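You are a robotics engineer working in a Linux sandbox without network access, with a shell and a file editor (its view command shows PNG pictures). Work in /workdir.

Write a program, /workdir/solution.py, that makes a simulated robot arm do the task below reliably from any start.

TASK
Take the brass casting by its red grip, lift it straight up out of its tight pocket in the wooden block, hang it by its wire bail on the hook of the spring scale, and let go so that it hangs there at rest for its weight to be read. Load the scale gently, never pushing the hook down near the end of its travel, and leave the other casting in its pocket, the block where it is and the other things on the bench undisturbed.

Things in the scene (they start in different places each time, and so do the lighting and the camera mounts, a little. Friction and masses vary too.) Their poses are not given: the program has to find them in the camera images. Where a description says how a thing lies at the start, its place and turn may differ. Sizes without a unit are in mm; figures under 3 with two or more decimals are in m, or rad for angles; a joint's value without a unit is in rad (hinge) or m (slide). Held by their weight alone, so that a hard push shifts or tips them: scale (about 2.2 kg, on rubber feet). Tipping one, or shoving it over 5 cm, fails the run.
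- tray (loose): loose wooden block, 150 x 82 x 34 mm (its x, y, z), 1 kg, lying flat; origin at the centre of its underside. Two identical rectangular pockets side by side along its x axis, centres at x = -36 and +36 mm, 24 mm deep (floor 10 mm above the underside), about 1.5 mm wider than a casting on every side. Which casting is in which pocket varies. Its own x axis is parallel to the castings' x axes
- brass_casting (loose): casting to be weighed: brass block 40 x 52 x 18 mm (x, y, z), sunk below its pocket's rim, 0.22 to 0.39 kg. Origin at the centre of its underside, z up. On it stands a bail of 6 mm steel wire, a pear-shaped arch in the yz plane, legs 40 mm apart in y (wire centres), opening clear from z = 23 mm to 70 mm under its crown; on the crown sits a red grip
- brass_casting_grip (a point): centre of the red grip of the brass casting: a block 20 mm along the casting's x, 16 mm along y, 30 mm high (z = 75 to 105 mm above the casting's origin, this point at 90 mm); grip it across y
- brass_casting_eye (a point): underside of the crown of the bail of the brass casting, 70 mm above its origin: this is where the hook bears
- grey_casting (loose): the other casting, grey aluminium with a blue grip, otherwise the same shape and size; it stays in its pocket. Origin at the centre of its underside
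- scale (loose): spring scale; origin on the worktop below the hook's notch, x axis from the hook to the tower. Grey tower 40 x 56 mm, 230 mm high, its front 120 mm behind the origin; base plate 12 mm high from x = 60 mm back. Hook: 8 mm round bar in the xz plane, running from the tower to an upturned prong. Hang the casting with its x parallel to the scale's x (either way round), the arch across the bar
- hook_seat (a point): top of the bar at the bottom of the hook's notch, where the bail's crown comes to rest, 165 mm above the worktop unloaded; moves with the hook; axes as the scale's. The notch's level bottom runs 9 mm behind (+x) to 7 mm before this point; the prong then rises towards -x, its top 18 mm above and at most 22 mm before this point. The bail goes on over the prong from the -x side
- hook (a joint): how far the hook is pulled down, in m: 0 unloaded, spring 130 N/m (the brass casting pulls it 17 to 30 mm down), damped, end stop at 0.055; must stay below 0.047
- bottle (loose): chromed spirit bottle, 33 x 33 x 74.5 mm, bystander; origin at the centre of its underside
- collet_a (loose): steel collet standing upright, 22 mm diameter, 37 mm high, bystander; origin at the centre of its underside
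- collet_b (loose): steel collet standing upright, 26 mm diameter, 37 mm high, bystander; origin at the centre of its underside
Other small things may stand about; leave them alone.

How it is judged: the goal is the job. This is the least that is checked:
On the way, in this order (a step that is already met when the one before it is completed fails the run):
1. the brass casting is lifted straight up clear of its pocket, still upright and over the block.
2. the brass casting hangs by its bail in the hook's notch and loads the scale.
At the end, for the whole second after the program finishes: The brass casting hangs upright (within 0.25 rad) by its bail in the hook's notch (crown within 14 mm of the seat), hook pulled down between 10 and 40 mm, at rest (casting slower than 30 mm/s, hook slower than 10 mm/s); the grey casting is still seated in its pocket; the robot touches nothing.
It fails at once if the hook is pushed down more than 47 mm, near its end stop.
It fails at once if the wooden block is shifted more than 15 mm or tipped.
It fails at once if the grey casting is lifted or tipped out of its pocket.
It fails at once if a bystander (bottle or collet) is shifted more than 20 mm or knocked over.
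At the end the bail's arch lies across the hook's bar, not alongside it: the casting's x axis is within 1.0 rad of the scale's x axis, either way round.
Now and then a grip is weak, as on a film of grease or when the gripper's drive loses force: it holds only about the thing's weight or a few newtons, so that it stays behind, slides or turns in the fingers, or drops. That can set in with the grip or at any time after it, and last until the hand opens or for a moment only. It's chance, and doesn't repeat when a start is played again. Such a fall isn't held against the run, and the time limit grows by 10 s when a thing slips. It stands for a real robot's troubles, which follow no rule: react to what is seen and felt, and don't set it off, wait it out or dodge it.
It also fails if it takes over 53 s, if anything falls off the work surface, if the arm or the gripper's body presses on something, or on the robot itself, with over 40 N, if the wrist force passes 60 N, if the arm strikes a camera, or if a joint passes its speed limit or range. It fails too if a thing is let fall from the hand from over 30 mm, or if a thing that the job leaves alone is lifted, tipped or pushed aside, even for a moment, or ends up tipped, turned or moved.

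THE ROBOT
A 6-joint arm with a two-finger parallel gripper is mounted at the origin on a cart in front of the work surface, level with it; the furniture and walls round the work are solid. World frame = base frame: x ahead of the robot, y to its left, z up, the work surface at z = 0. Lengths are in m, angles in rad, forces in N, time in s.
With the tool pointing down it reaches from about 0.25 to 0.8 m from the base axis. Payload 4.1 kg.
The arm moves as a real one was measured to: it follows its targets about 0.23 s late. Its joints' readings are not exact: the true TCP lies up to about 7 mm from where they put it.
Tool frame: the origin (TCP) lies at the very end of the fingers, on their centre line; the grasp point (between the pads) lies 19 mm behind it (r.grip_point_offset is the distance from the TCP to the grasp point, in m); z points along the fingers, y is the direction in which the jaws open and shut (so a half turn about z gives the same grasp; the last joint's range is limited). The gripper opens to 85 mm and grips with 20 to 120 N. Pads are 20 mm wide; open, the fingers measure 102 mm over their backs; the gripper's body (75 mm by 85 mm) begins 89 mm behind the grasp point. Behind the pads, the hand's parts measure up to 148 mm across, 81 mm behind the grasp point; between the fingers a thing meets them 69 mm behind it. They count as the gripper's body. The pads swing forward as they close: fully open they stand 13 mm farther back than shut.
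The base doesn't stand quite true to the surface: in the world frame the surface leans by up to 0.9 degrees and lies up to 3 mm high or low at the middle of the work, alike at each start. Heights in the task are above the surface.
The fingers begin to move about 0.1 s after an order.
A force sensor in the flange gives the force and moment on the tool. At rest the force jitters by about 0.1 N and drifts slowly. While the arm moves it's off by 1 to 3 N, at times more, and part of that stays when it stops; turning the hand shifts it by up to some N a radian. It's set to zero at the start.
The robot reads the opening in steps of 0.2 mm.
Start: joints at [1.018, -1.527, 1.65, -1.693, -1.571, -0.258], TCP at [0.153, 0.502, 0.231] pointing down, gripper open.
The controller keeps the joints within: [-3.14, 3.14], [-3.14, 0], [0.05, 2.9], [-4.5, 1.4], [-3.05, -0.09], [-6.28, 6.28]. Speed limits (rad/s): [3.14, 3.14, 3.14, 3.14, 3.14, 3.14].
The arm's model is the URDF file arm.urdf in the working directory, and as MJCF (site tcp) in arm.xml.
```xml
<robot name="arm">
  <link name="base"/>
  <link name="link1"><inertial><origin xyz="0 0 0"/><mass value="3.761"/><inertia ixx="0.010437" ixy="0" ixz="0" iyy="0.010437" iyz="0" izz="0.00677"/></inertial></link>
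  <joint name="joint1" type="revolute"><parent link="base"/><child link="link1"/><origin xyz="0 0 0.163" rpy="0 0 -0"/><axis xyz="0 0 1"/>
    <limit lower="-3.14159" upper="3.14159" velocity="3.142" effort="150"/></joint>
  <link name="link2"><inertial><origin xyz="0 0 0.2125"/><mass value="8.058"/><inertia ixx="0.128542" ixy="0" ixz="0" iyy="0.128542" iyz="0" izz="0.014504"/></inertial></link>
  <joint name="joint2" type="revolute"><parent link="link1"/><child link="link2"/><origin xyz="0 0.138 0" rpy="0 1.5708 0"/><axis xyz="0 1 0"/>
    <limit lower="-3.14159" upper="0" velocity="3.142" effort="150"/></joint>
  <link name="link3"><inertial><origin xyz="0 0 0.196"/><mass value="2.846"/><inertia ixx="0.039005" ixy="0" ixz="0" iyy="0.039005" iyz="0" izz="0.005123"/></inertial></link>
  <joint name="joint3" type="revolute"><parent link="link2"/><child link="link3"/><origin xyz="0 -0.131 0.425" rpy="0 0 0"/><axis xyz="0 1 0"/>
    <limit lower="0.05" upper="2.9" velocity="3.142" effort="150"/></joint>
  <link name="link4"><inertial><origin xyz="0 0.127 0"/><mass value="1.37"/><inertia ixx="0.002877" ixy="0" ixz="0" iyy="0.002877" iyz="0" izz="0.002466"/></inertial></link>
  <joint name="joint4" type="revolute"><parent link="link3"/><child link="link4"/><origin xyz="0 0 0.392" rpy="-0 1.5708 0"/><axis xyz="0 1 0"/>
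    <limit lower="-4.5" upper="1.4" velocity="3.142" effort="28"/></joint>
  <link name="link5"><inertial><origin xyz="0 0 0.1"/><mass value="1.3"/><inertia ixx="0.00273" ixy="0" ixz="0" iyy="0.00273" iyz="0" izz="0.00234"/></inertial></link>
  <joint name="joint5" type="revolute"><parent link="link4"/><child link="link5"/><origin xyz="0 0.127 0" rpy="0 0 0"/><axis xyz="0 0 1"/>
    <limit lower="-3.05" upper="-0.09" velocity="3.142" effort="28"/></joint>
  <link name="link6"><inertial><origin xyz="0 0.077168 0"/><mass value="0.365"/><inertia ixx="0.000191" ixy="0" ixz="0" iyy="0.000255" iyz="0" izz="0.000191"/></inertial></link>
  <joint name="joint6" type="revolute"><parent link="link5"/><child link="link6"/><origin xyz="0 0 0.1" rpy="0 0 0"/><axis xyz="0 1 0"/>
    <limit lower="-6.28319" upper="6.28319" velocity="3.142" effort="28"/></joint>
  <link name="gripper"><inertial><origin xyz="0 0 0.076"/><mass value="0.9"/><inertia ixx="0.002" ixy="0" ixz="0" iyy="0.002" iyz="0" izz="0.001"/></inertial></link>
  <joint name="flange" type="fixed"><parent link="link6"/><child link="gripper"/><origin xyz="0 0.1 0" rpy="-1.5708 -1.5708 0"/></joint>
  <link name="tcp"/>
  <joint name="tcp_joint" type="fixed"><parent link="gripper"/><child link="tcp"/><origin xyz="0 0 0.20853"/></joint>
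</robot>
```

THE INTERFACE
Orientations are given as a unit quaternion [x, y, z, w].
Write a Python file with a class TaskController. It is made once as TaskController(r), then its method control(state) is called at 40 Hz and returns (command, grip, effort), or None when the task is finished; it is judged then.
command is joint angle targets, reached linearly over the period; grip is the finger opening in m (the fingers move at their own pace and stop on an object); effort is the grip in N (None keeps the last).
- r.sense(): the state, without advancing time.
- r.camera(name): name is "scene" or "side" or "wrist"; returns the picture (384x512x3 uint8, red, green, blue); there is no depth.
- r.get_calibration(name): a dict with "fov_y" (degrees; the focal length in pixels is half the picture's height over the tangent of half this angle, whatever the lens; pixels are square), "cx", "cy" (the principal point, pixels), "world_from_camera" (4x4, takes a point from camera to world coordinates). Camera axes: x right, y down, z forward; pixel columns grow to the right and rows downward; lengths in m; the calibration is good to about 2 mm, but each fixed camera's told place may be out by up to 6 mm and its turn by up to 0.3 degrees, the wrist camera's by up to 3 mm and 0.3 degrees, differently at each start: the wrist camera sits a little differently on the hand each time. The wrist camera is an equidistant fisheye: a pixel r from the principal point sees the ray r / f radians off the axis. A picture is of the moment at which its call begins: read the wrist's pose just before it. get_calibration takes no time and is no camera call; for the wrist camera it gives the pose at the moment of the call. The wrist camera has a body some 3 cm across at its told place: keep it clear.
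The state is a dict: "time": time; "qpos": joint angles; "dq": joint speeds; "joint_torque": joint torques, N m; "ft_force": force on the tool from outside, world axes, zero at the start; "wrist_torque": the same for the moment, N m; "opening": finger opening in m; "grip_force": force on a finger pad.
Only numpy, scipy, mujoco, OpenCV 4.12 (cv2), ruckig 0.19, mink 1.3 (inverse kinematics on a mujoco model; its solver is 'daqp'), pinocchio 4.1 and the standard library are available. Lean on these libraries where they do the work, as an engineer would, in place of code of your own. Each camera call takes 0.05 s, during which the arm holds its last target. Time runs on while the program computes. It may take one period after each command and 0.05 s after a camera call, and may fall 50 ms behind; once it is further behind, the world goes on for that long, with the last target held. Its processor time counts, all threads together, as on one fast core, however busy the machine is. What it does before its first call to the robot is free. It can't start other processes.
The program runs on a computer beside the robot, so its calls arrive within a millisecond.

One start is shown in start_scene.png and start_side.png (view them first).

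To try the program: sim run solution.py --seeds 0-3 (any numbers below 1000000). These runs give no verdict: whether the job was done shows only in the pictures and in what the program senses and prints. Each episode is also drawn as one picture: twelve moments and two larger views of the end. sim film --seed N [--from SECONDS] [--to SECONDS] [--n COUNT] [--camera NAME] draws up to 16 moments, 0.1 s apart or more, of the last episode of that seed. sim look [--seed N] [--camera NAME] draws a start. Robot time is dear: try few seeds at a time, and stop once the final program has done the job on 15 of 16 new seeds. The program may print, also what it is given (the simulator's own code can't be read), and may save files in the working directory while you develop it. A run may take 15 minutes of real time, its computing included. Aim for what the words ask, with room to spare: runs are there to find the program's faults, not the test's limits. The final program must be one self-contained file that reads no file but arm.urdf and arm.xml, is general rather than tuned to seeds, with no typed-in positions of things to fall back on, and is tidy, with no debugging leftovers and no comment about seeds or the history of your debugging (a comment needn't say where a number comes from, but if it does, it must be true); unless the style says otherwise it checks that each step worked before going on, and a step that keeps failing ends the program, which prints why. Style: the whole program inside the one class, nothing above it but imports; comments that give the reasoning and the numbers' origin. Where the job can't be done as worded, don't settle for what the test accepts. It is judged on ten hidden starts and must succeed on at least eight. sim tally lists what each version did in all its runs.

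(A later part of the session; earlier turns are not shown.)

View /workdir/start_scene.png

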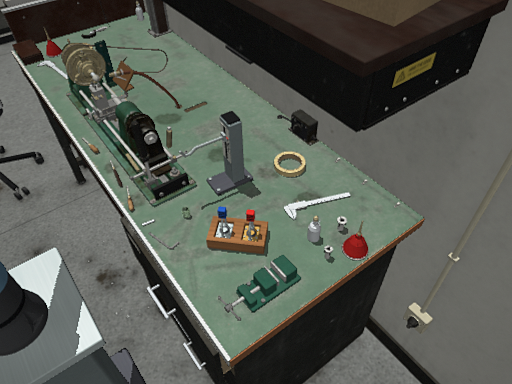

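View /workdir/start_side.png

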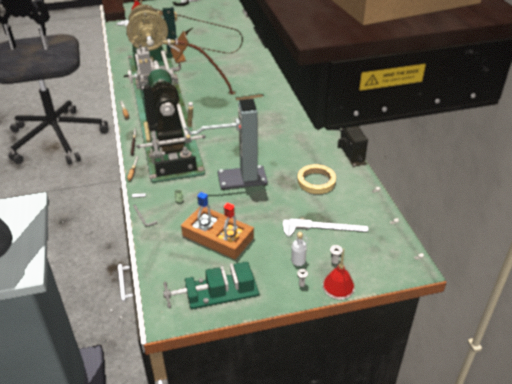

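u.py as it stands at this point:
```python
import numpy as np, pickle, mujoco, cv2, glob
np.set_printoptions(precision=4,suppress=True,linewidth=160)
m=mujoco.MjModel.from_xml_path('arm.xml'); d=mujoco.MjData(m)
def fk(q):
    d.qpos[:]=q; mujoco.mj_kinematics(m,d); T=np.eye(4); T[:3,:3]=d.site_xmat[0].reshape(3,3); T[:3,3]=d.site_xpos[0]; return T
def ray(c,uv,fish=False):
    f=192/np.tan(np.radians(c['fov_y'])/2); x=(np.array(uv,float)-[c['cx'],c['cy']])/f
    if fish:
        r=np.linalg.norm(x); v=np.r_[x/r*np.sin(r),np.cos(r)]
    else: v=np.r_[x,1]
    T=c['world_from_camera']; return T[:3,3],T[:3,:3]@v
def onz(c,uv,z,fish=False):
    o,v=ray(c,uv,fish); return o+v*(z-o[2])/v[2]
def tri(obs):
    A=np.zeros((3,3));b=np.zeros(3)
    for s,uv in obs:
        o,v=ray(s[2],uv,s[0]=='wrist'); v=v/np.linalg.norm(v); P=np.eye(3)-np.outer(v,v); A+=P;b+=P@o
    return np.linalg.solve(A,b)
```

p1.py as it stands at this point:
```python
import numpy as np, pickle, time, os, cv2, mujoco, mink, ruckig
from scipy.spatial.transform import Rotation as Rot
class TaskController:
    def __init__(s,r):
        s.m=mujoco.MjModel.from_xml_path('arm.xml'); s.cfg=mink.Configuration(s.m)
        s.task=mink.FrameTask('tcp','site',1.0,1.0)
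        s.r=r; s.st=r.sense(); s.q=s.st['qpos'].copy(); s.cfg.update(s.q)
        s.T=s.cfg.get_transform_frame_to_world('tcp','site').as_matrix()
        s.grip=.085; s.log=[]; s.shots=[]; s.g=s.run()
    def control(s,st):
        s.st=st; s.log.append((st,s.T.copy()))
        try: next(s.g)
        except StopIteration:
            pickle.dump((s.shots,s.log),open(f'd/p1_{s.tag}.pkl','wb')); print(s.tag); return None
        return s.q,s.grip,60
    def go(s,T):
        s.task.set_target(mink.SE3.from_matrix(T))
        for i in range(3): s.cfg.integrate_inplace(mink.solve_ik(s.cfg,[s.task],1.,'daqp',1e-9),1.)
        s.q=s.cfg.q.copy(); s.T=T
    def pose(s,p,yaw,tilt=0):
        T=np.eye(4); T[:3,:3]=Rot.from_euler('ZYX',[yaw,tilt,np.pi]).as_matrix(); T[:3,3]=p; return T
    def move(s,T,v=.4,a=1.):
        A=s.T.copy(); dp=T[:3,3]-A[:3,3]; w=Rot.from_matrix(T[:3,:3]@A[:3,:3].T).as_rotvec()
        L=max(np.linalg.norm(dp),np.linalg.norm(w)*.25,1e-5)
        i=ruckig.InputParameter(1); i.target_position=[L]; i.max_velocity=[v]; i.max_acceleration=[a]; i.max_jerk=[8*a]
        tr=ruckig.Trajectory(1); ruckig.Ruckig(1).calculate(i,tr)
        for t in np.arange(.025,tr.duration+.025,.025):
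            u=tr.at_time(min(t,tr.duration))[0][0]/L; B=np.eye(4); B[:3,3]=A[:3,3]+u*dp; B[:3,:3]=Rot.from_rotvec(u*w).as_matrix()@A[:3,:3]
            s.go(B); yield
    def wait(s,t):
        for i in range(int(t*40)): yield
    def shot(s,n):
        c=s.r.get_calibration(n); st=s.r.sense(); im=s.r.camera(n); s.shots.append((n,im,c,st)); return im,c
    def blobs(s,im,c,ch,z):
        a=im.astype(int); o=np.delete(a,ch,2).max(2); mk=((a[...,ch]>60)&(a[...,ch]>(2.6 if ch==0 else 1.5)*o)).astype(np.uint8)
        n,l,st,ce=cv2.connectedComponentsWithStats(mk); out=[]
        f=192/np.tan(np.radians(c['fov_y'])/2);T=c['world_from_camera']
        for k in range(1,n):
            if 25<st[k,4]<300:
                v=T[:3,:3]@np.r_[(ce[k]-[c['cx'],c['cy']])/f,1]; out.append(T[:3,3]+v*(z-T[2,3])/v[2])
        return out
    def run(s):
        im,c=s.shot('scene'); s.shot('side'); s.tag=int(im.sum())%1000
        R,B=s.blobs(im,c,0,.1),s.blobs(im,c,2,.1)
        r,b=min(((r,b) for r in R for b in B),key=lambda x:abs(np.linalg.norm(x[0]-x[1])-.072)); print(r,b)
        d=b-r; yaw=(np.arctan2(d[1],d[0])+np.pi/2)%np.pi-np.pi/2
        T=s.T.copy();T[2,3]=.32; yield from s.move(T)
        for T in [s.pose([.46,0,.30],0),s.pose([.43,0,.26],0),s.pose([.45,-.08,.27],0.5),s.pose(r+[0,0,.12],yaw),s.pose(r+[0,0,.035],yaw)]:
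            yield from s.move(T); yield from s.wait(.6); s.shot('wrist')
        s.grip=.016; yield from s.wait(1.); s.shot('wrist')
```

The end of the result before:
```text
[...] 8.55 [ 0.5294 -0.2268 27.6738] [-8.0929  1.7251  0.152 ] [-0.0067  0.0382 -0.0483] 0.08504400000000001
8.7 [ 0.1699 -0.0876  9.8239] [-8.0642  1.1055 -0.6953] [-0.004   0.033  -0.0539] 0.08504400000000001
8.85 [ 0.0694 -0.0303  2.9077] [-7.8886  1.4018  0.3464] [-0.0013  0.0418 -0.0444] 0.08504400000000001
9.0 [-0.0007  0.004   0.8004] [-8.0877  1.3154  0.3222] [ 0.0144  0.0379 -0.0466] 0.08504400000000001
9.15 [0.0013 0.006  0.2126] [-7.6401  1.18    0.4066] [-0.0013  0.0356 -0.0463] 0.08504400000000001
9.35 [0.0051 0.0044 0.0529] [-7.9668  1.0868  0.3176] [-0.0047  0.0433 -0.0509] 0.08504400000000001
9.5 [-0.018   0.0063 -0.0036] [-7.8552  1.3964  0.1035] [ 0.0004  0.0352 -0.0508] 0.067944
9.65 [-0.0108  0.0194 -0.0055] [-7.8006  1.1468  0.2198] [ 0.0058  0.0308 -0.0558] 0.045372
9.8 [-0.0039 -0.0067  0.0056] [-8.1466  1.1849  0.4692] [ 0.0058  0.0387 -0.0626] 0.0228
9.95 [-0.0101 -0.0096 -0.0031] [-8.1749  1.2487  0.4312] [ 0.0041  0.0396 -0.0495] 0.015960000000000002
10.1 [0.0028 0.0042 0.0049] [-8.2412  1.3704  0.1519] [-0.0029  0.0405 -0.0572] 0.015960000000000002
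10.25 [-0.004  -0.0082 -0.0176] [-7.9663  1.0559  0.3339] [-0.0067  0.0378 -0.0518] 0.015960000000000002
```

```bash
cd /workdir; python -c "
from u import *
rows=[]
for t in [997,743,292,150]:
  sh,_=pickle.load(open(f'd/p1_{t}.pkl','rb'))
  r=[]
  for i in (0,1,2):
    a=sh[i][1].astype(np.float32); g=(a[...,1]-(a[...,0]+a[...,2])/2)/(a[...,1]+20)
    c=(slice(80,290),slice(140,340)) if i<2 else (slice(0,210),slice(130,330))
    r+= [sh[i][1][c][...,::-1], np.repeat(np.clip(g[c]*1000+50,0,255).astype(np.uint8)[...,None],3,2)]
  rows.append(np.hstack(r))
cv2.imwrite('m.png',cv2.resize(np.vstack(rows),None,fx=1.6,fy=1.6))
"
```

View /workdir/m.png

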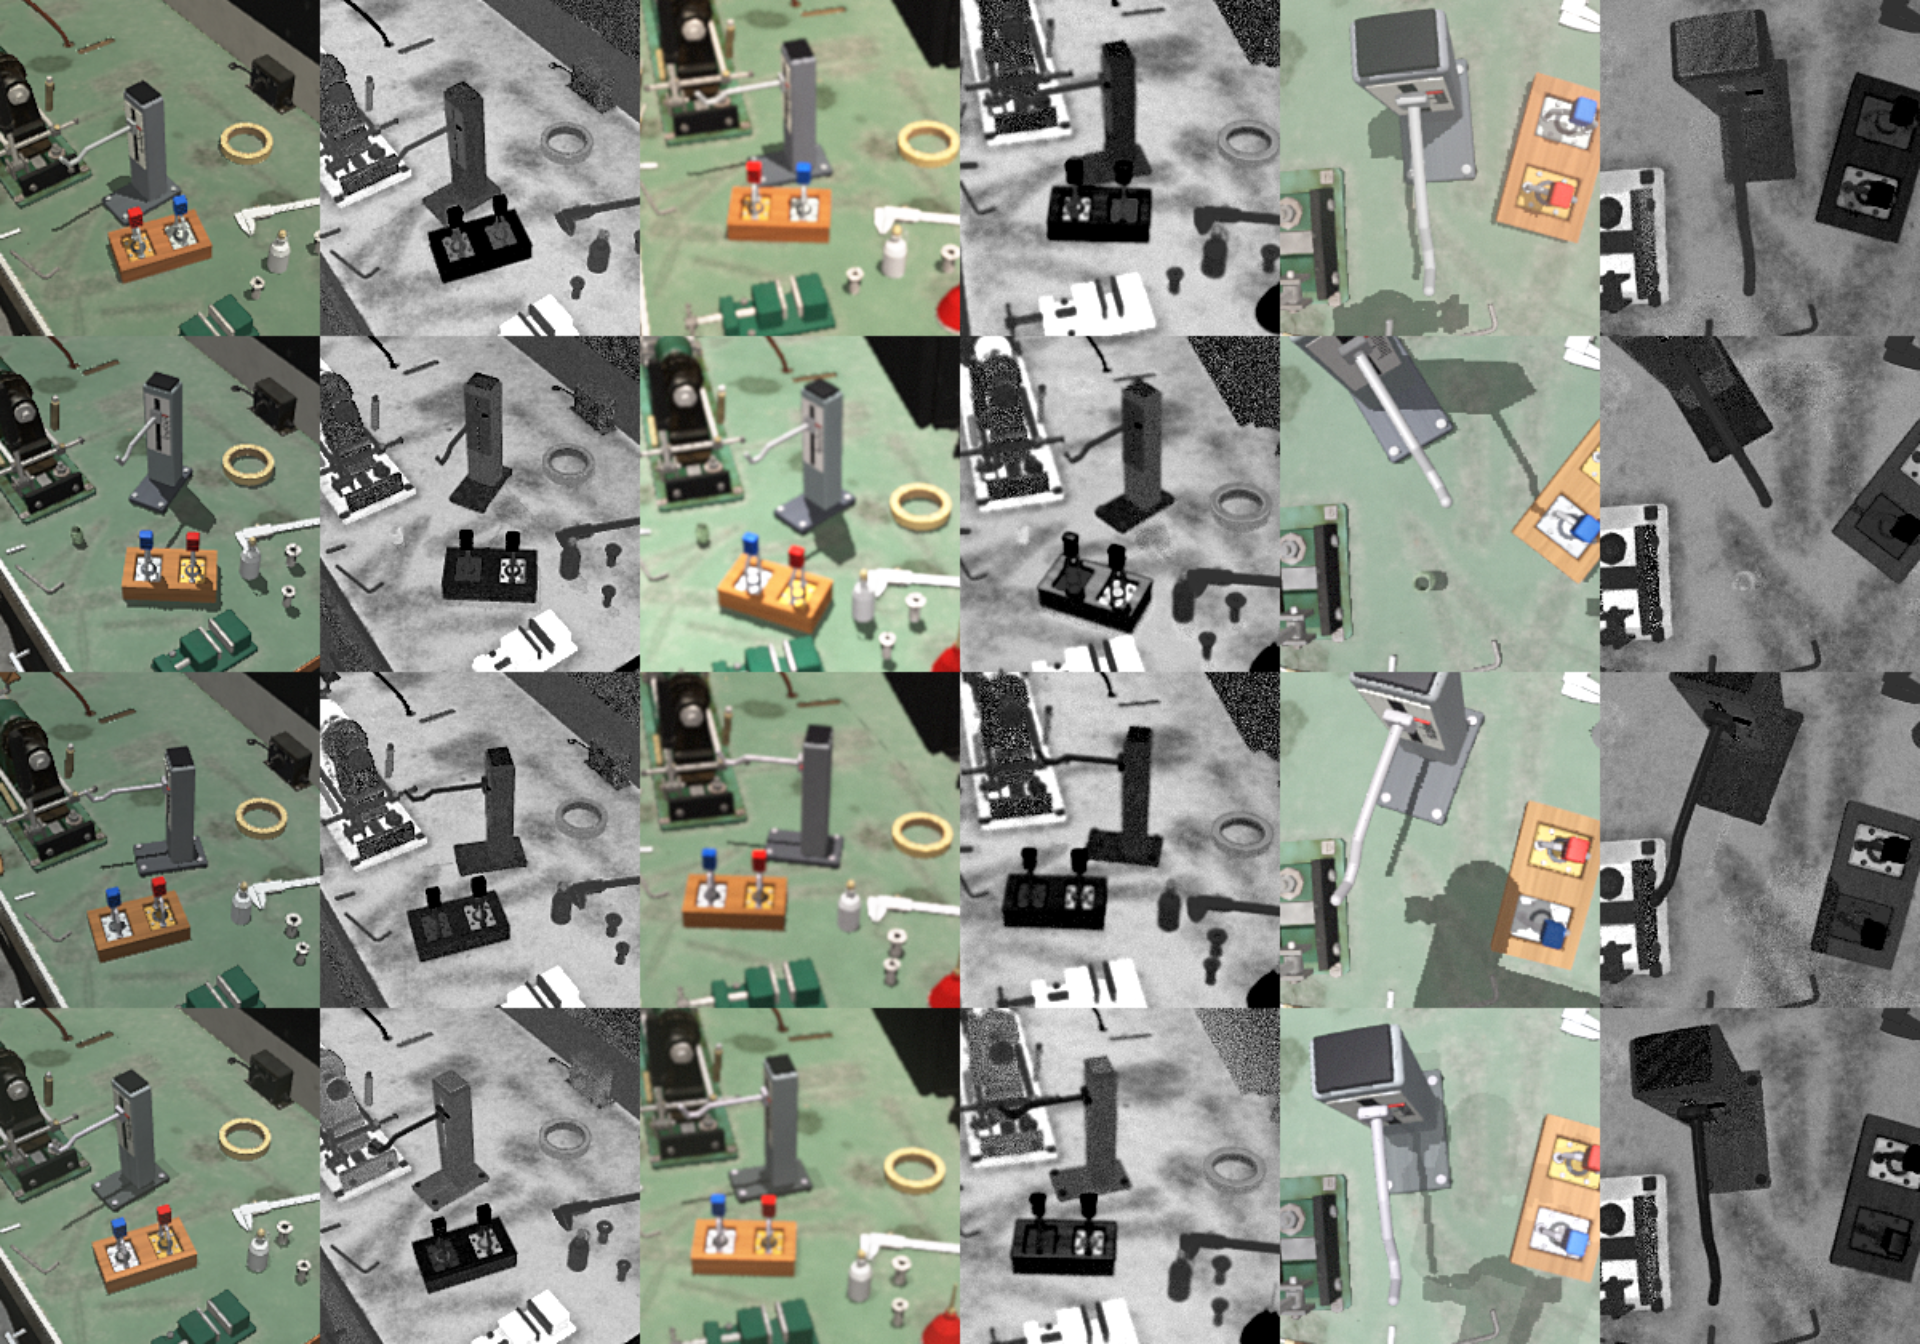

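```bash
cd /workdir; cat > v.py <<'E'
from u import *
import time
from scipy.optimize import differential_evolution, least_squares, minimize
from scipy.spatial.transform import Rotation as Rot
from types import SimpleNamespace as NS
def mkview(s):
    n,im,c,st=s; a=cv2.GaussianBlur(im.astype(np.float32),(0,0),.8)
    g=(a[...,1]-(a[...,0]+a[...,2])/2)/(a[...,1]+20)
    return NS(rgb=im,T=c['world_from_camera'],f=192/np.tan(np.radians(c['fov_y'])/2),c=np.array([c['cx'],c['cy']]),fish=n=='wrist',
      green=np.clip(g/.12,-.3,1.2), light=np.log(a[...,2]+20))
def proj(v,P,T=None):
    T=v.T if T is None else T
    p=(P-T[:3,3])@T[:3,:3]; 
    if v.fish:
        r=np.hypot(p[...,0],p[...,1])+1e-12; k=np.arctan2(r,p[...,2])/r
    else: k=1/p[...,2]
    return v.c+v.f*p[...,:2]*k[...,None]
def samp(im,uv): return cv2.remap(im,uv.astype(np.float32),None,cv2.INTER_LINEAR,borderMode=cv2.BORDER_REPLICATE)
HOOK=np.array([[-18,0,179],[-7,0,161],[9,0,161],[27,0,175],[108,0,179.]])/1000
CAP=np.array([.14,.018,.0225,.233])
def place(X,P):
    c,s=np.cos(X[:,3:4]),np.sin(X[:,3:4])
    return np.stack([X[:,0:1]+c*P[...,0]-s*P[...,1],X[:,1:2]+s*P[...,0]+c*P[...,1],X[:,2:3]+P[...,2]],-1)
def unit(v): return v/np.linalg.norm(v,axis=-1,keepdims=True)
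def rect(cx,hx,hy,z):
    u=np.array([-.6,0,.6]); P=[];N=[]
    for s in (-1,1):
        for k in u: P+= [[cx+s*hx,k*hy,z],[cx+k*hx,s*hy,z]]; N+=[[s,0,0],[0,s,0]]
    return np.array(P),np.array(N)
def probes(v,x,H,C):
    cam=Rot.from_euler('z',-x[3]).apply(v.T[:3,3]-x[:3]); P=[];N=[]
    for a,b,n in zip(H,H[1:],(3,2,3,7)):
        p=a+(np.arange(n)[:,None]+.5)/n*(b-a); s=unit(np.cross(b-a,p-cam)); P+=[p+.004*s,p-.004*s];N+=[s,-s]
    s=unit(np.cross(H[0]-H[1],H[0]-cam)); e=unit(np.cross(H[0]-cam,s)); e*=np.sign(e[0]*-1)
    a=np.linspace(-1,1,7)[:,None]; n=e*np.cos(a)+s*np.sin(a); P.append(H[0]+.004*n);N.append(n)
    return (np.vstack(P),np.vstack(N)),rect(*C)
def score(X,views,x0,d,H=HOOK,C=CAP,parts=False):
    out=[]
    for v in views:
        (P,N),(Q,M)=probes(v,x0,H,C)
        i,o=proj(v,place(X,P-d*N)),proj(v,place(X,P+d*N))
        bar=np.tanh(2*(samp(v.light,i)-samp(v.light,o))+(samp(v.green,o)-samp(v.green,i)))
        i,o=proj(v,place(X,Q-d*M)),proj(v,place(X,Q+d*M))
        cap=np.tanh(samp(v.light,o)-samp(v.light,i))
        out+=[bar.mean(1),.4*cap.mean(1)]
    return np.array(out) if parts else np.sum(out,0)/len(views)/1.4
def coarse(views):
    g=np.mgrid[.25:.85:.005,-.45:.45:.005].reshape(2,-1).T
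    X=np.c_[g,np.zeros((len(g),2))]; s=0
    for v in views:
        col=proj(v,place(X,np.array([[0,0,z] for z in (.233,.19,.14,.09,.04)])))
        li,gr=samp(v.light,col),samp(v.green,col)
        s=s+np.clip(li[:,1:].mean(1)-li[:,0],-1,.8)-np.abs(gr[:,1:]).mean(1)-li[:,1:].std(1)
        side=np.r_[v.T[:2,0],0]*.05
        ring=proj(v,place(X,np.array([[0,0,z]+k*side for z in (.23,.14,.09) for k in (-1,1)])))
        s=s+samp(v.green,ring).mean(1)
    top=g[np.argsort(-s)[:60]]; best=[]
    for yaw in np.arange(-np.pi,np.pi,.05):
        X=np.c_[top-.14*np.array([np.cos(yaw),np.sin(yaw)]),np.zeros(len(top)),np.full(len(top),yaw)]
        sc=score(X,views,X[0],.004); best.append((sc.max(),X[sc.argmax()]))
    return max(best,key=lambda b:b[0]),top,np.sort(s)[::-1]
def refine(views,x,span,d):
    r=differential_evolution(lambda X:-score(X.T,views,x,d),np.c_[x-span,x+span],vectorized=True,updating='deferred',maxiter=30,popsize=15,tol=1e-3,polish=False,seed=0,x0=x)
    return r.x,-r.fun
def draw(v,x,H=HOOK,C=CAP,k=4):
    im=cv2.resize(v.rgb[...,::-1],None,fx=k,fy=k,interpolation=cv2.INTER_CUBIC); U=[]
    for P,N in probes(v,x,H,C):
        for u in proj(v,place(x[None],P))[0]: cv2.circle(im,tuple(np.round((u+.5)*k-.5).astype(int)),2,(0,0,255),-1);U.append(u)
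    c=((np.max(U,0)+np.min(U,0))/2*k); return cv2.getRectSubPix(im,(400,760),tuple(c))
if __name__=='__main__':
  rows=[]
  for t in [997,743,292,150]:
    sh,_=pickle.load(open(f'd/p1_{t}.pkl','rb')); V=[mkview(s) for s in sh]
    t0=time.time(); (s,x),top,ss=coarse(V[:2]); t1=time.time(); print(t,s,x,top.std(0),ss[[0,60,200,500]],t1-t0)
    x1,s=refine(V[2:5],x,np.array([.02,.02,.015,.15]),.004); print(x1,s,time.time()-t1)
    x2,s=refine(V[2:5],x1,np.array([.005,.005,.008,.04]),.0012); print(x2,s,score(x2[None],V[2:5],x2,.0012,parts=True).T)
    rows.append(np.hstack([draw(V[0],x)]+[draw(v,x2) for v in V[2:5]]))
  cv2.imwrite('m.png',cv2.resize(np.vstack([np.hstack(rows[:2]),np.hstack(rows[2:])]),None,fx=.62,fy=.62,interpolation=cv2.INTER_AREA))
E
OMP_NUM_THREADS=1 python v.py
```

View /workdir/m.png

```text
997 0.6199581 [0.49   0.0138 0.     0.0084] [0.0091 0.0133] [3.5637 2.2349 1.2245 0.8194] 0.22340869903564453
[ 0.4842  0.0233 -0.0097  0.0737] 0.6860389709472656 0.0649571418762207
[ 0.4835  0.0235 -0.0137  0.074 ] 0.5583617091178894 [[0.6516 0.1586 0.6857 0.0739 0.7662 0.0092]]
743 0.52548385 [0.5695 0.023  0.     0.4584] [0.0096 0.0136] [3.15   1.9432 1.1762 0.8312] 0.20226192474365234
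[ 0.5666  0.0187 -0.0117  0.4895] 0.5717892050743103 0.08201861381530762
[ 0.5681  0.0186 -0.0116  0.513 ] 0.432187020778656 [[ 0.6714 -0.0042  0.5602 -0.0065  0.5912  0.0014]]
292 0.6157197 [ 0.5284  0.0698  0.     -0.4416] [0.0098 0.0126] [2.7675 1.7115 1.1149 0.7799] 0.19492292404174805
[ 0.5257  0.0827 -0.0144 -0.3492] 0.6640742421150208 0.08450818061828613
[ 0.5277  0.081  -0.0124 -0.3646] 0.5521588325500488 [[ 0.7474  0.0713  0.8259 -0.0033  0.6924 -0.0155]]
150 0.657842 [0.48   0.0438 0.     0.0084] [0.0931 0.0211] [2.783  1.6908 1.1187 0.8741] 0.20534062385559082
[ 0.482   0.0496 -0.0128  0.0746] 0.7305240035057068 0.06894755363464355
[ 0.4818  0.0497 -0.0157  0.0762] 0.5898247361183167 [[ 0.7037  0.1972  0.7443  0.1572  0.6763 -0.0015]]
```

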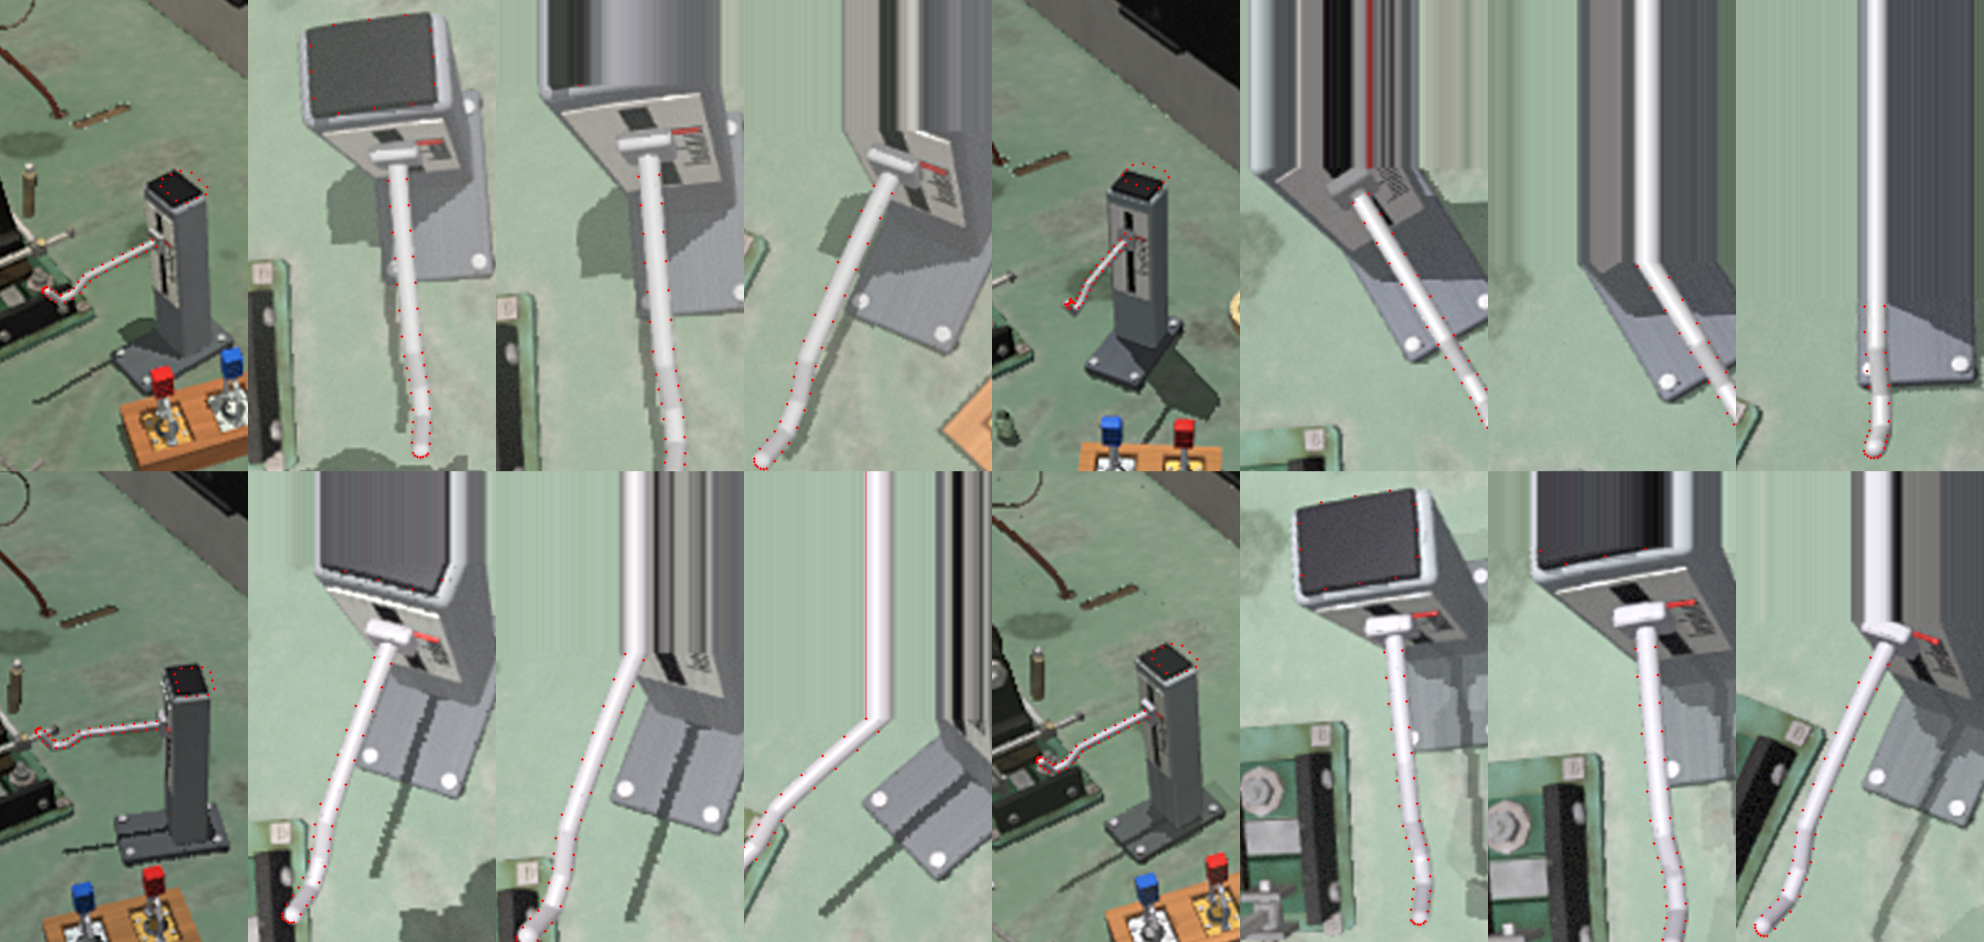

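```bash
cd /workdir; python - <<'E'
s=open('p1.py').read()
a=s.index("        T=s.T.copy();T[2,3]=.32")
s=s[:a]+'''        x=v.coarse([v.mkview(k) for k in s.shots])[0][1]; R=Rot.from_euler('z',x[3]); o=np.r_[x[:2],0]
        T=s.T.copy();T[2,3]=.34; yield from s.move(T)
        yield from s.move(s.pose(o+R.apply([.02,.05,.34]),x[3]))
        for T in [s.pose(o+R.apply([.02,.06,.3]),x[3]),s.pose(o+R.apply([.02,-.07,.3]),x[3]),s.pose(o+R.apply([0,-.14,.27]),x[3]+.4),s.pose(r+[0,0,.11],yaw+1.2),s.pose(r+[0,0,.11],yaw),s.pose(r+[0,0,.11],yaw-1.2),s.pose(r+[0,0,.03],yaw)]:
            yield from s.move(T); s.grip=.045; yield from s.wait(.7); s.shot('wrist')
        s.shot('scene'); s.shot('side')
'''
s=s.replace("import numpy","import sys; sys.path.insert(0,'/workdir')\nimport v\nimport numpy").replace('p1_','p2_')
open('p2.py','w').write(s)
E
sim run p2.py --seeds 2,3,5
```

```text
seed 2: stopped at 5.32 s: the arm or the gripper's body pressed on something with over 40 N (arm wrist2 on wall_cabinet_c1) (5.32 s, 0.16 s of it while the program computed)
  peaks (forces smoothed over 0.04 s; joint_speed as a share of its limit): {'wrist_N': 24.37, 'joint_speed': 0.28}
  printed:
    [ 0.5928 -0.1377  0.1   ] [ 0.5336 -0.0969  0.1   ]
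seed 3: ran (16.85 s, 0.15 s of it while the program computed)
  peaks (forces smoothed over 0.04 s; joint_speed as a share of its limit): {'wrist_N': 1.14, 'joint_speed': 0.49}
  printed:
    [ 0.5456 -0.0932  0.1   ] [ 0.4758 -0.0737  0.1   ]
    292
seed 5: ran (17.61 s, 0.18 s of it while the program computed)
  peaks (forces smoothed over 0.04 s; joint_speed as a share of its limit): {'wrist_N': 1.14, 'joint_speed': 0.52}
  printed:
    [ 0.5332 -0.094   0.1   ] [ 0.5223 -0.1637  0.1   ]
    544
seed 2 drawn, picture: /workdir/pics/film_9_2.png
seed 3 drawn, picture: /workdir/pics/film_9_3.png
seed 5 drawn, picture: /workdir/pics/film_9_5.png
3 run
```

View /workdir/pics/film_9_2.png

```bash
cd /workdir; python -c "
from v import *
for f in ['d/p2_292.pkl','d/p2_544.pkl','d/p1_743.pkl']:
  sh,_=pickle.load(open(f,'rb')); print(coarse([mkview(s) for s in sh[:2]])[0],[fk(s[3]['qpos'])[:3,3] for s in sh[2:4]])
o=pickle.load(open('d/s0_0_1064.pkl','rb'))
S=[(n,)+o[n]+(0,) for n in ['scene','side']];print(coarse([mkview(s) for s in S])[0])
cv2.imwrite('m2.png',cv2.resize(np.hstack([s[1] for s in S])[...,::-1],None,fx=2,fy=2))
"
```

View /workdir/m2.png

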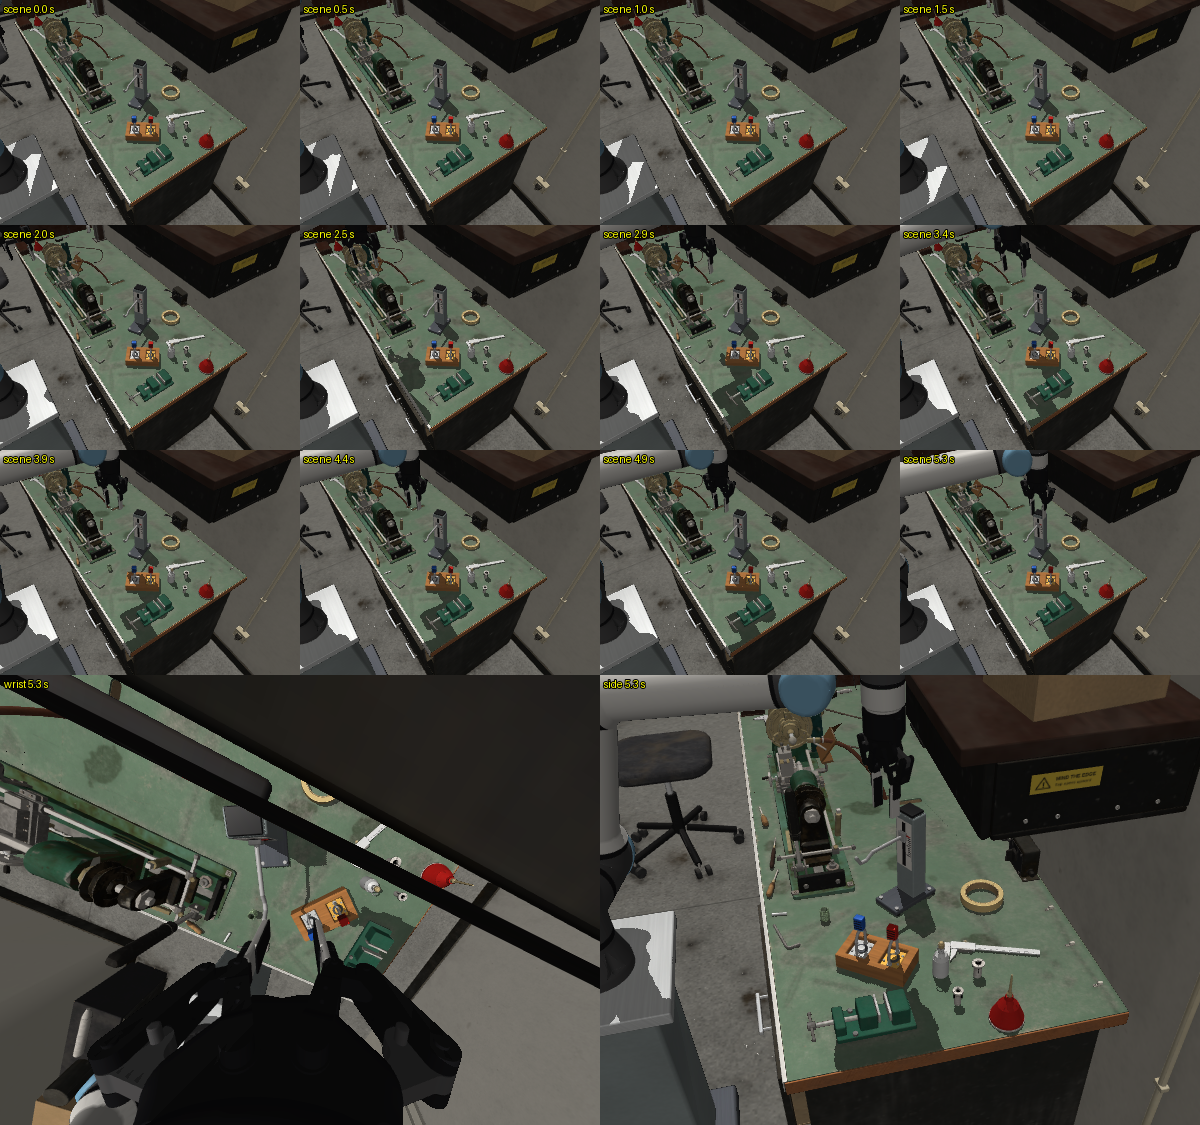

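```text
(np.float32(0.6157197), array([ 0.5284,  0.0698,  0.    , -0.4416])) [array([0.5721, 0.1155, 0.3   ]), array([ 0.5166, -0.002 ,  0.3   ])]
(np.float32(0.57431364), array([0.535 , 0.0738, 0.    , 0.0084])) [array([0.5545, 0.134 , 0.3001]), array([0.5556, 0.004 , 0.3   ])]
(np.float32(0.52548385), array([0.5695, 0.023 , 0.    , 0.4584])) [array([0.4599, 0.0001, 0.3   ]), array([0.4301, 0.    , 0.2601])]
(np.float32(0.52548385), array([0.5695, 0.023 , 0.    , 0.4584]))
```

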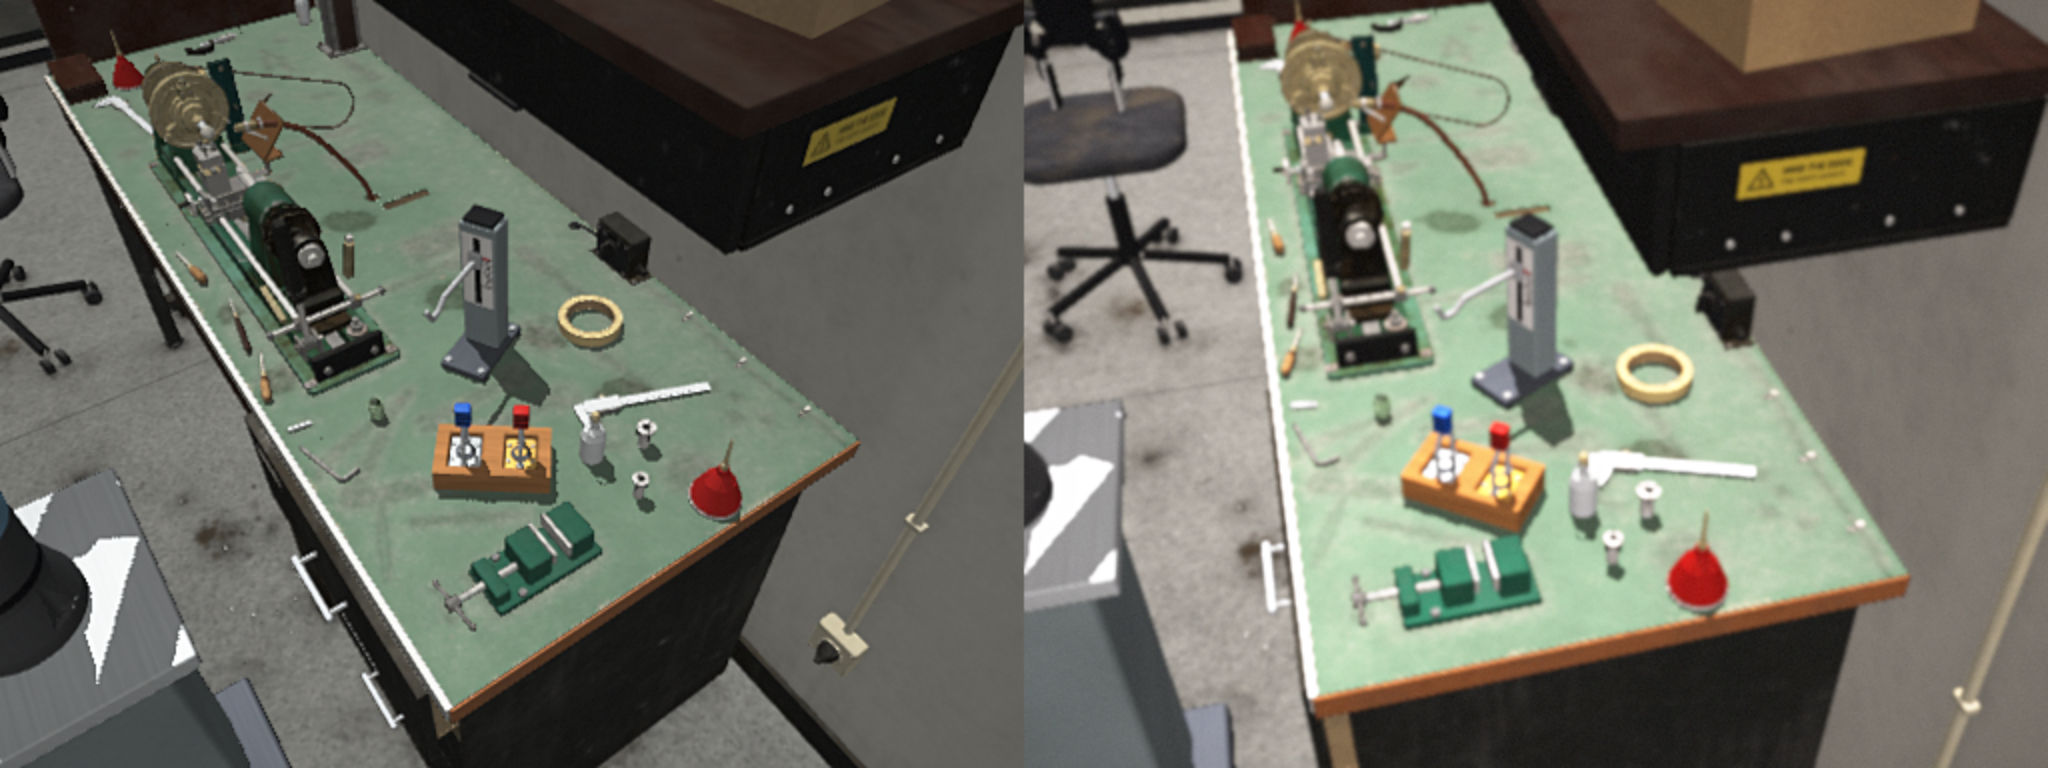

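```bash
cd /workdir; python -c "
from v import *
o=pickle.load(open('d/s0_0_1064.pkl','rb'))
S=[(n,)+o[n]+(0,) for n in ['scene','side']]
for a,b in [((742,108),(1618,118)),((742,138),(1620,147)),((735,250),(1662,272)),((960,145),(2008,225)),((850,130),(1800,174)),((812,38),(1745,68))]:
  print(tri([(S[0],np.array(a)/2),(S[1],(np.array(b)-[1024,0])/2)]))
print(onz(S[0][2],(530/2,0),.57),onz(S[1][2],((1515-1024)/2,0),.57))
for f in ['d/p2_292.pkl','d/p2_544.pkl']:
  sh,_=pickle.load(open(f,'rb'))
  im=[s[1][...,::-1] for s in sh[2:]]
  cv2.imwrite(f[:-3]+'png',np.vstack([np.hstack(im[0:3]),np.hstack(im[3:6]),np.hstack(im[6:9])]))
"
```

View /workdir/d/p2_292.png

```text
[ 0.655  -0.3193  0.5718]
[ 0.656  -0.3247  0.55  ]
[ 0.7074 -0.3053  0.4125]
[ 1.0424 -0.3043  0.4082]
[ 0.8217 -0.3077  0.4952]
[ 0.7742 -0.2768  0.5788]
[ 0.6334 -0.0829  0.57  ] [ 0.6363 -0.0634  0.57  ]
```

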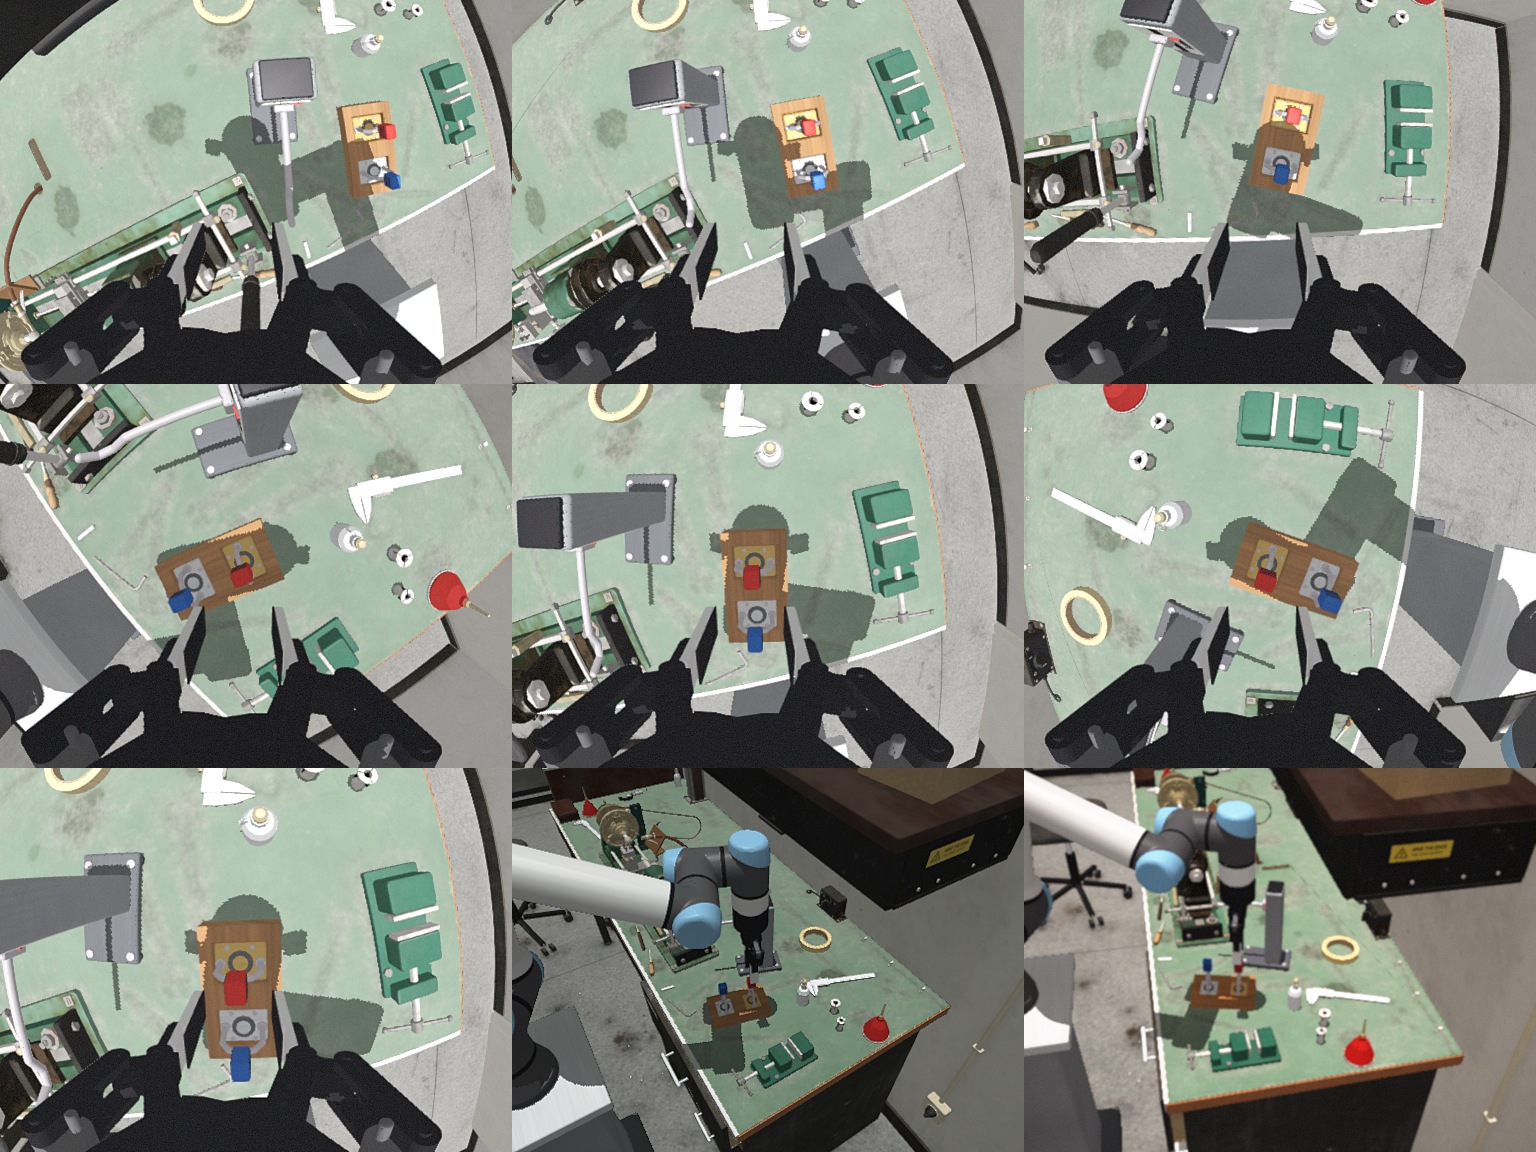

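```bash
cd /workdir; mkdir -p L; time (for s in $(seq 100 139); do for c in scene side; do f=$(sim look --seed $s --camera $c | awk '{print $2}'); mv $f L/${s}_$c.png; done; done); ls L | wc -l
cat > reg.py <<'E'
from v import *
o=pickle.load(open('d/s0_0_1064.pkl','rb')); sift=cv2.SIFT_create(contrastThreshold=.01)
def reg(n,im):
    ref,c=o[n]; g=lambda a:cv2.cvtColor(a,cv2.COLOR_RGB2GRAY)
    k0,d0=sift.detectAndCompute(g(ref),None);k1,d1=sift.detectAndCompute(g(im),None)
    M=[a for a,b in cv2.BFMatcher().knnMatch(d0,d1,2) if a.distance<.8*b.distance]
    P=np.array([onz(c,k0[a.queryIdx].pt,0.01) for a in M]);U=np.array([k1[a.trainIdx].pt for a in M])
    ok=(P[:,0]>.38)&(P[:,0]<.95)&(P[:,1]>-.43)&(P[:,1]<.9)
    f=192/np.tan(np.radians(c['fov_y'])/2);K=np.array([[f,0,c['cx']],[0,f,c['cy']],[0,0,1]])
    Ti=np.linalg.inv(c['world_from_camera']); 
    res=lambda x:((lambda p:p[:,:2]/p[:,2:]*f+K[:2,2])(Rot.from_rotvec(x[:3]).apply(P[ok]@Ti[:3,:3].T+Ti[:3,3])+x[3:])-U[ok]).ravel()
    x=np.zeros(6)
    for sc in (10,1): x=least_squares(lambda x:np.r_[res(x),x*30],x,loss='cauchy',f_scale=sc).x
    D=np.eye(4);D[:3,:3]=Rot.from_rotvec(x[:3]).as_matrix();D[:3,3]=x[3:]
    return dict(c,world_from_camera=np.linalg.inv(D@Ti))
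out={}
import p1
for s in range(100,140):
    S=[]
    for n in ['scene','side']:
        im=cv2.imread(f'L/{s}_{n}.png')[...,::-1].copy(); S.append((n,im,reg(n,im),None))
    out[s]=S
    (sc,x),_,_=coarse([mkview(k) for k in S])
    R,B=[p1.TaskController.blobs(None,S[0][1],S[0][2],ch,.1) for ch in (0,2)]
    r,b=min(((r,b) for r in R for b in B),key=lambda x:abs(np.linalg.norm(x[0]-x[1])-.072));d=b-r
    print(s,round(float(sc),2),x[[0,1,3]],r[:2],b[:2],round((np.arctan2(d[1],d[0])+np.pi/2)%np.pi-np.pi/2,2),Rot.from_euler('z',-x[3]).apply(r-x[:3])[:2])
pickle.dump(out,open('d/looks.pkl','wb'))
E
python reg.py
```

```text
80
100 0.61 [0.5502 0.0768 0.0584] [ 0.5047 -0.0779] [ 0.546  -0.0192] 0.96 [-0.0545 -0.1518]
101 0.64 [0.5346 0.0342 0.2584] [ 0.5368 -0.1534] [ 0.4658 -0.161 ] 0.11 [-0.0459 -0.1819]
102 0.65 [ 0.5026  0.0567 -0.1916] [ 0.479  -0.1241] [ 0.5116 -0.0585] 1.11 [ 0.0112 -0.1819]
103 0.64 [ 0.5326  0.0367 -0.1916] [ 0.4878 -0.0078] [ 0.4836 -0.0787] 1.51 [-0.0355 -0.0521]
104 0.6 [0.603  0.081  0.2084] [0.5627 0.02  ] [ 0.5803 -0.0493] -1.32 [-0.0521 -0.0514]
105 0.52 [0.5566 0.0675 0.3084] [ 0.5374 -0.0441] [ 0.488  -0.1074] 0.91 [-0.0522 -0.1005]
106 0.66 [ 0.4439 -0.0141  0.3584] [ 0.542  -0.1648] [ 0.4707 -0.1525] -0.17 [ 0.039  -0.1755]
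107 0.71 [ 0.5156  0.0334 -0.3916] [ 0.4352 -0.1216] [ 0.5068 -0.1157] 0.08 [-0.0151 -0.174 ]
108 0.59 [0.563  0.046  0.2084] [ 0.5725 -0.1543] [ 0.5478 -0.0847] -1.23 [-0.0321 -0.1979]
109 0.61 [ 0.5514  0.1148 -0.1416] [ 0.5695 -0.0774] [ 0.5656 -0.0056] -1.52 [ 0.0451 -0.1876]
110 0.5 [ 0.5359  0.1002 -0.2916] [ 0.512  -0.0077] [ 0.5658 -0.0539] -0.71 [ 0.0081 -0.1103]
111 0.55 [0.5502 0.0718 0.0584] [ 0.5333 -0.0561] [ 0.5425 -0.1273] -1.44 [-0.0244 -0.1267]
112 0.69 [ 0.5316  0.0061 -0.4916] [ 0.4862 -0.1231] [ 0.5541 -0.1466] -0.33 [ 0.021  -0.1353]
113 0.67 [0.4668 0.0479 0.1584] [ 0.4759 -0.1213] [ 0.4125 -0.155 ] 0.49 [-0.0177 -0.1685]
114 0.66 [0.4258 0.0349 0.1084] [ 0.4532 -0.1068] [ 0.5243 -0.1169] -0.14 [ 0.0119 -0.1438]
115 0.59 [0.5566 0.0725 0.3084] [ 0.4843 -0.1197] [ 0.4969 -0.0567] 1.37 [-0.1273 -0.1612]
116 0.55 [0.5827 0.0818 0.5084] [ 0.5426 -0.1372] [ 0.5214 -0.0675] -1.28 [-0.1417 -0.1718]
117 0.67 [0.563  0.081  0.2084] [ 0.5009 -0.0642] [ 0.5654 -0.0316] 0.47 [-0.0909 -0.1292]
118 0.59 [ 0.4456  0.0428 -0.0916] [ 0.5222 -0.1344] [ 0.5897 -0.1109] 0.34 [ 0.0925 -0.1695]
119 0.71 [ 0.5484  0.0598 -0.4416] [ 0.5444 -0.0757] [ 0.5788 -0.1389] -1.07 [ 0.0543 -0.1243]
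120 0.67 [ 0.4356  0.0478 -0.0916] [ 0.5771 -0.1103] [ 0.5157 -0.0711] -0.57 [ 0.1554 -0.1445]
121 0.57 [0.5618 0.0829 0.1584] [ 0.5508 -0.0758] [ 0.4784 -0.0806] 0.07 [-0.0358 -0.155 ]
122 0.6 [ 0.5381  0.0819 -0.3416] [ 0.5929 -0.0615] [ 0.5653 -0.1274] 1.17 [ 0.0997 -0.1167]
123 0.37 [0.5745 0.028  0.4584] [ 0.5973 -0.1146] [ 0.5715 -0.046 ] -1.21 [-0.0426 -0.1381]
124 0.73 [ 0.5214  0.0098 -0.1416] [ 0.5772 -0.1289] [ 0.5227 -0.0828] -0.7 [ 0.0748 -0.1294]
125 0.58 [0.5558 0.0799 0.1084] [ 0.6005 -0.0628] [ 0.5241 -0.0654] 0.03 [ 0.029  -0.1466]
126 0.62 [ 0.5414  0.0498 -0.1416] [ 0.5277 -0.0212] [0.4754 0.0278] -0.75 [-0.0036 -0.0722]
127 0.66 [0.5502 0.0218 0.0584] [ 0.5238 -0.0459] [ 0.5375 -0.1171] -1.38 [-0.0304 -0.0661]
128 0.6 [ 0.5406  0.1178 -0.0916] [ 0.6036 -0.1072] [ 0.532  -0.1018] -0.07 [ 0.0833 -0.2183]
129 0.66 [ 0.5376  0.1017 -0.1916] [ 0.5301 -0.0514] [ 0.601  -0.0335] 0.25 [ 0.0219 -0.1517]
130 0.67 [ 0.4756  0.0278 -0.0916] [ 0.4772 -0.1586] [ 0.4706 -0.0919] -1.47 [ 0.0187 -0.1855]
131 0.69 [0.4918 0.0129 0.1584] [ 0.5059 -0.0885] [ 0.5083 -0.1609] -1.54 [-0.002  -0.1023]
132 0.69 [ 0.488  -0.009   0.2084] [ 0.4607 -0.1596] [ 0.4763 -0.0892] 1.35 [-0.0579 -0.1417]
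133 0.66 [0.5665 0.0894 0.4084] [ 0.531  -0.1296] [ 0.4588 -0.1262] -0.05 [-0.1196 -0.1869]
134 0.56 [0.528  0.036  0.2084] [ 0.5044 -0.0391] [ 0.4942 -0.1089] 1.42 [-0.0386 -0.0686]
135 0.54 [ 0.5496 -0.0058  0.2584] [ 0.4804 -0.1178] [ 0.4231 -0.1624] 0.66 [-0.0956 -0.0906]
136 0.59 [0.5416 0.0325 0.3084] [ 0.5117 -0.1278] [ 0.5447 -0.0631] 1.1 [-0.0771 -0.1437]
137 0.62 [ 0.5631  0.0619 -0.3416] [ 0.4683 -0.0936] [ 0.5248 -0.0496] 0.66 [-0.0372 -0.1783]
138 0.67 [ 0.5606  0.0528 -0.0916] [ 0.5095 -0.0763] [ 0.5107 -0.0049] 1.55 [-0.0391 -0.1332]
139 0.58 [0.5808 0.0949 0.1084] [ 0.5679 -0.0967] [ 0.5829 -0.0255] 1.36 [-0.0336 -0.189 ]

real	2m17.754s
user	0m2.787s
sys	0m0.895s
```

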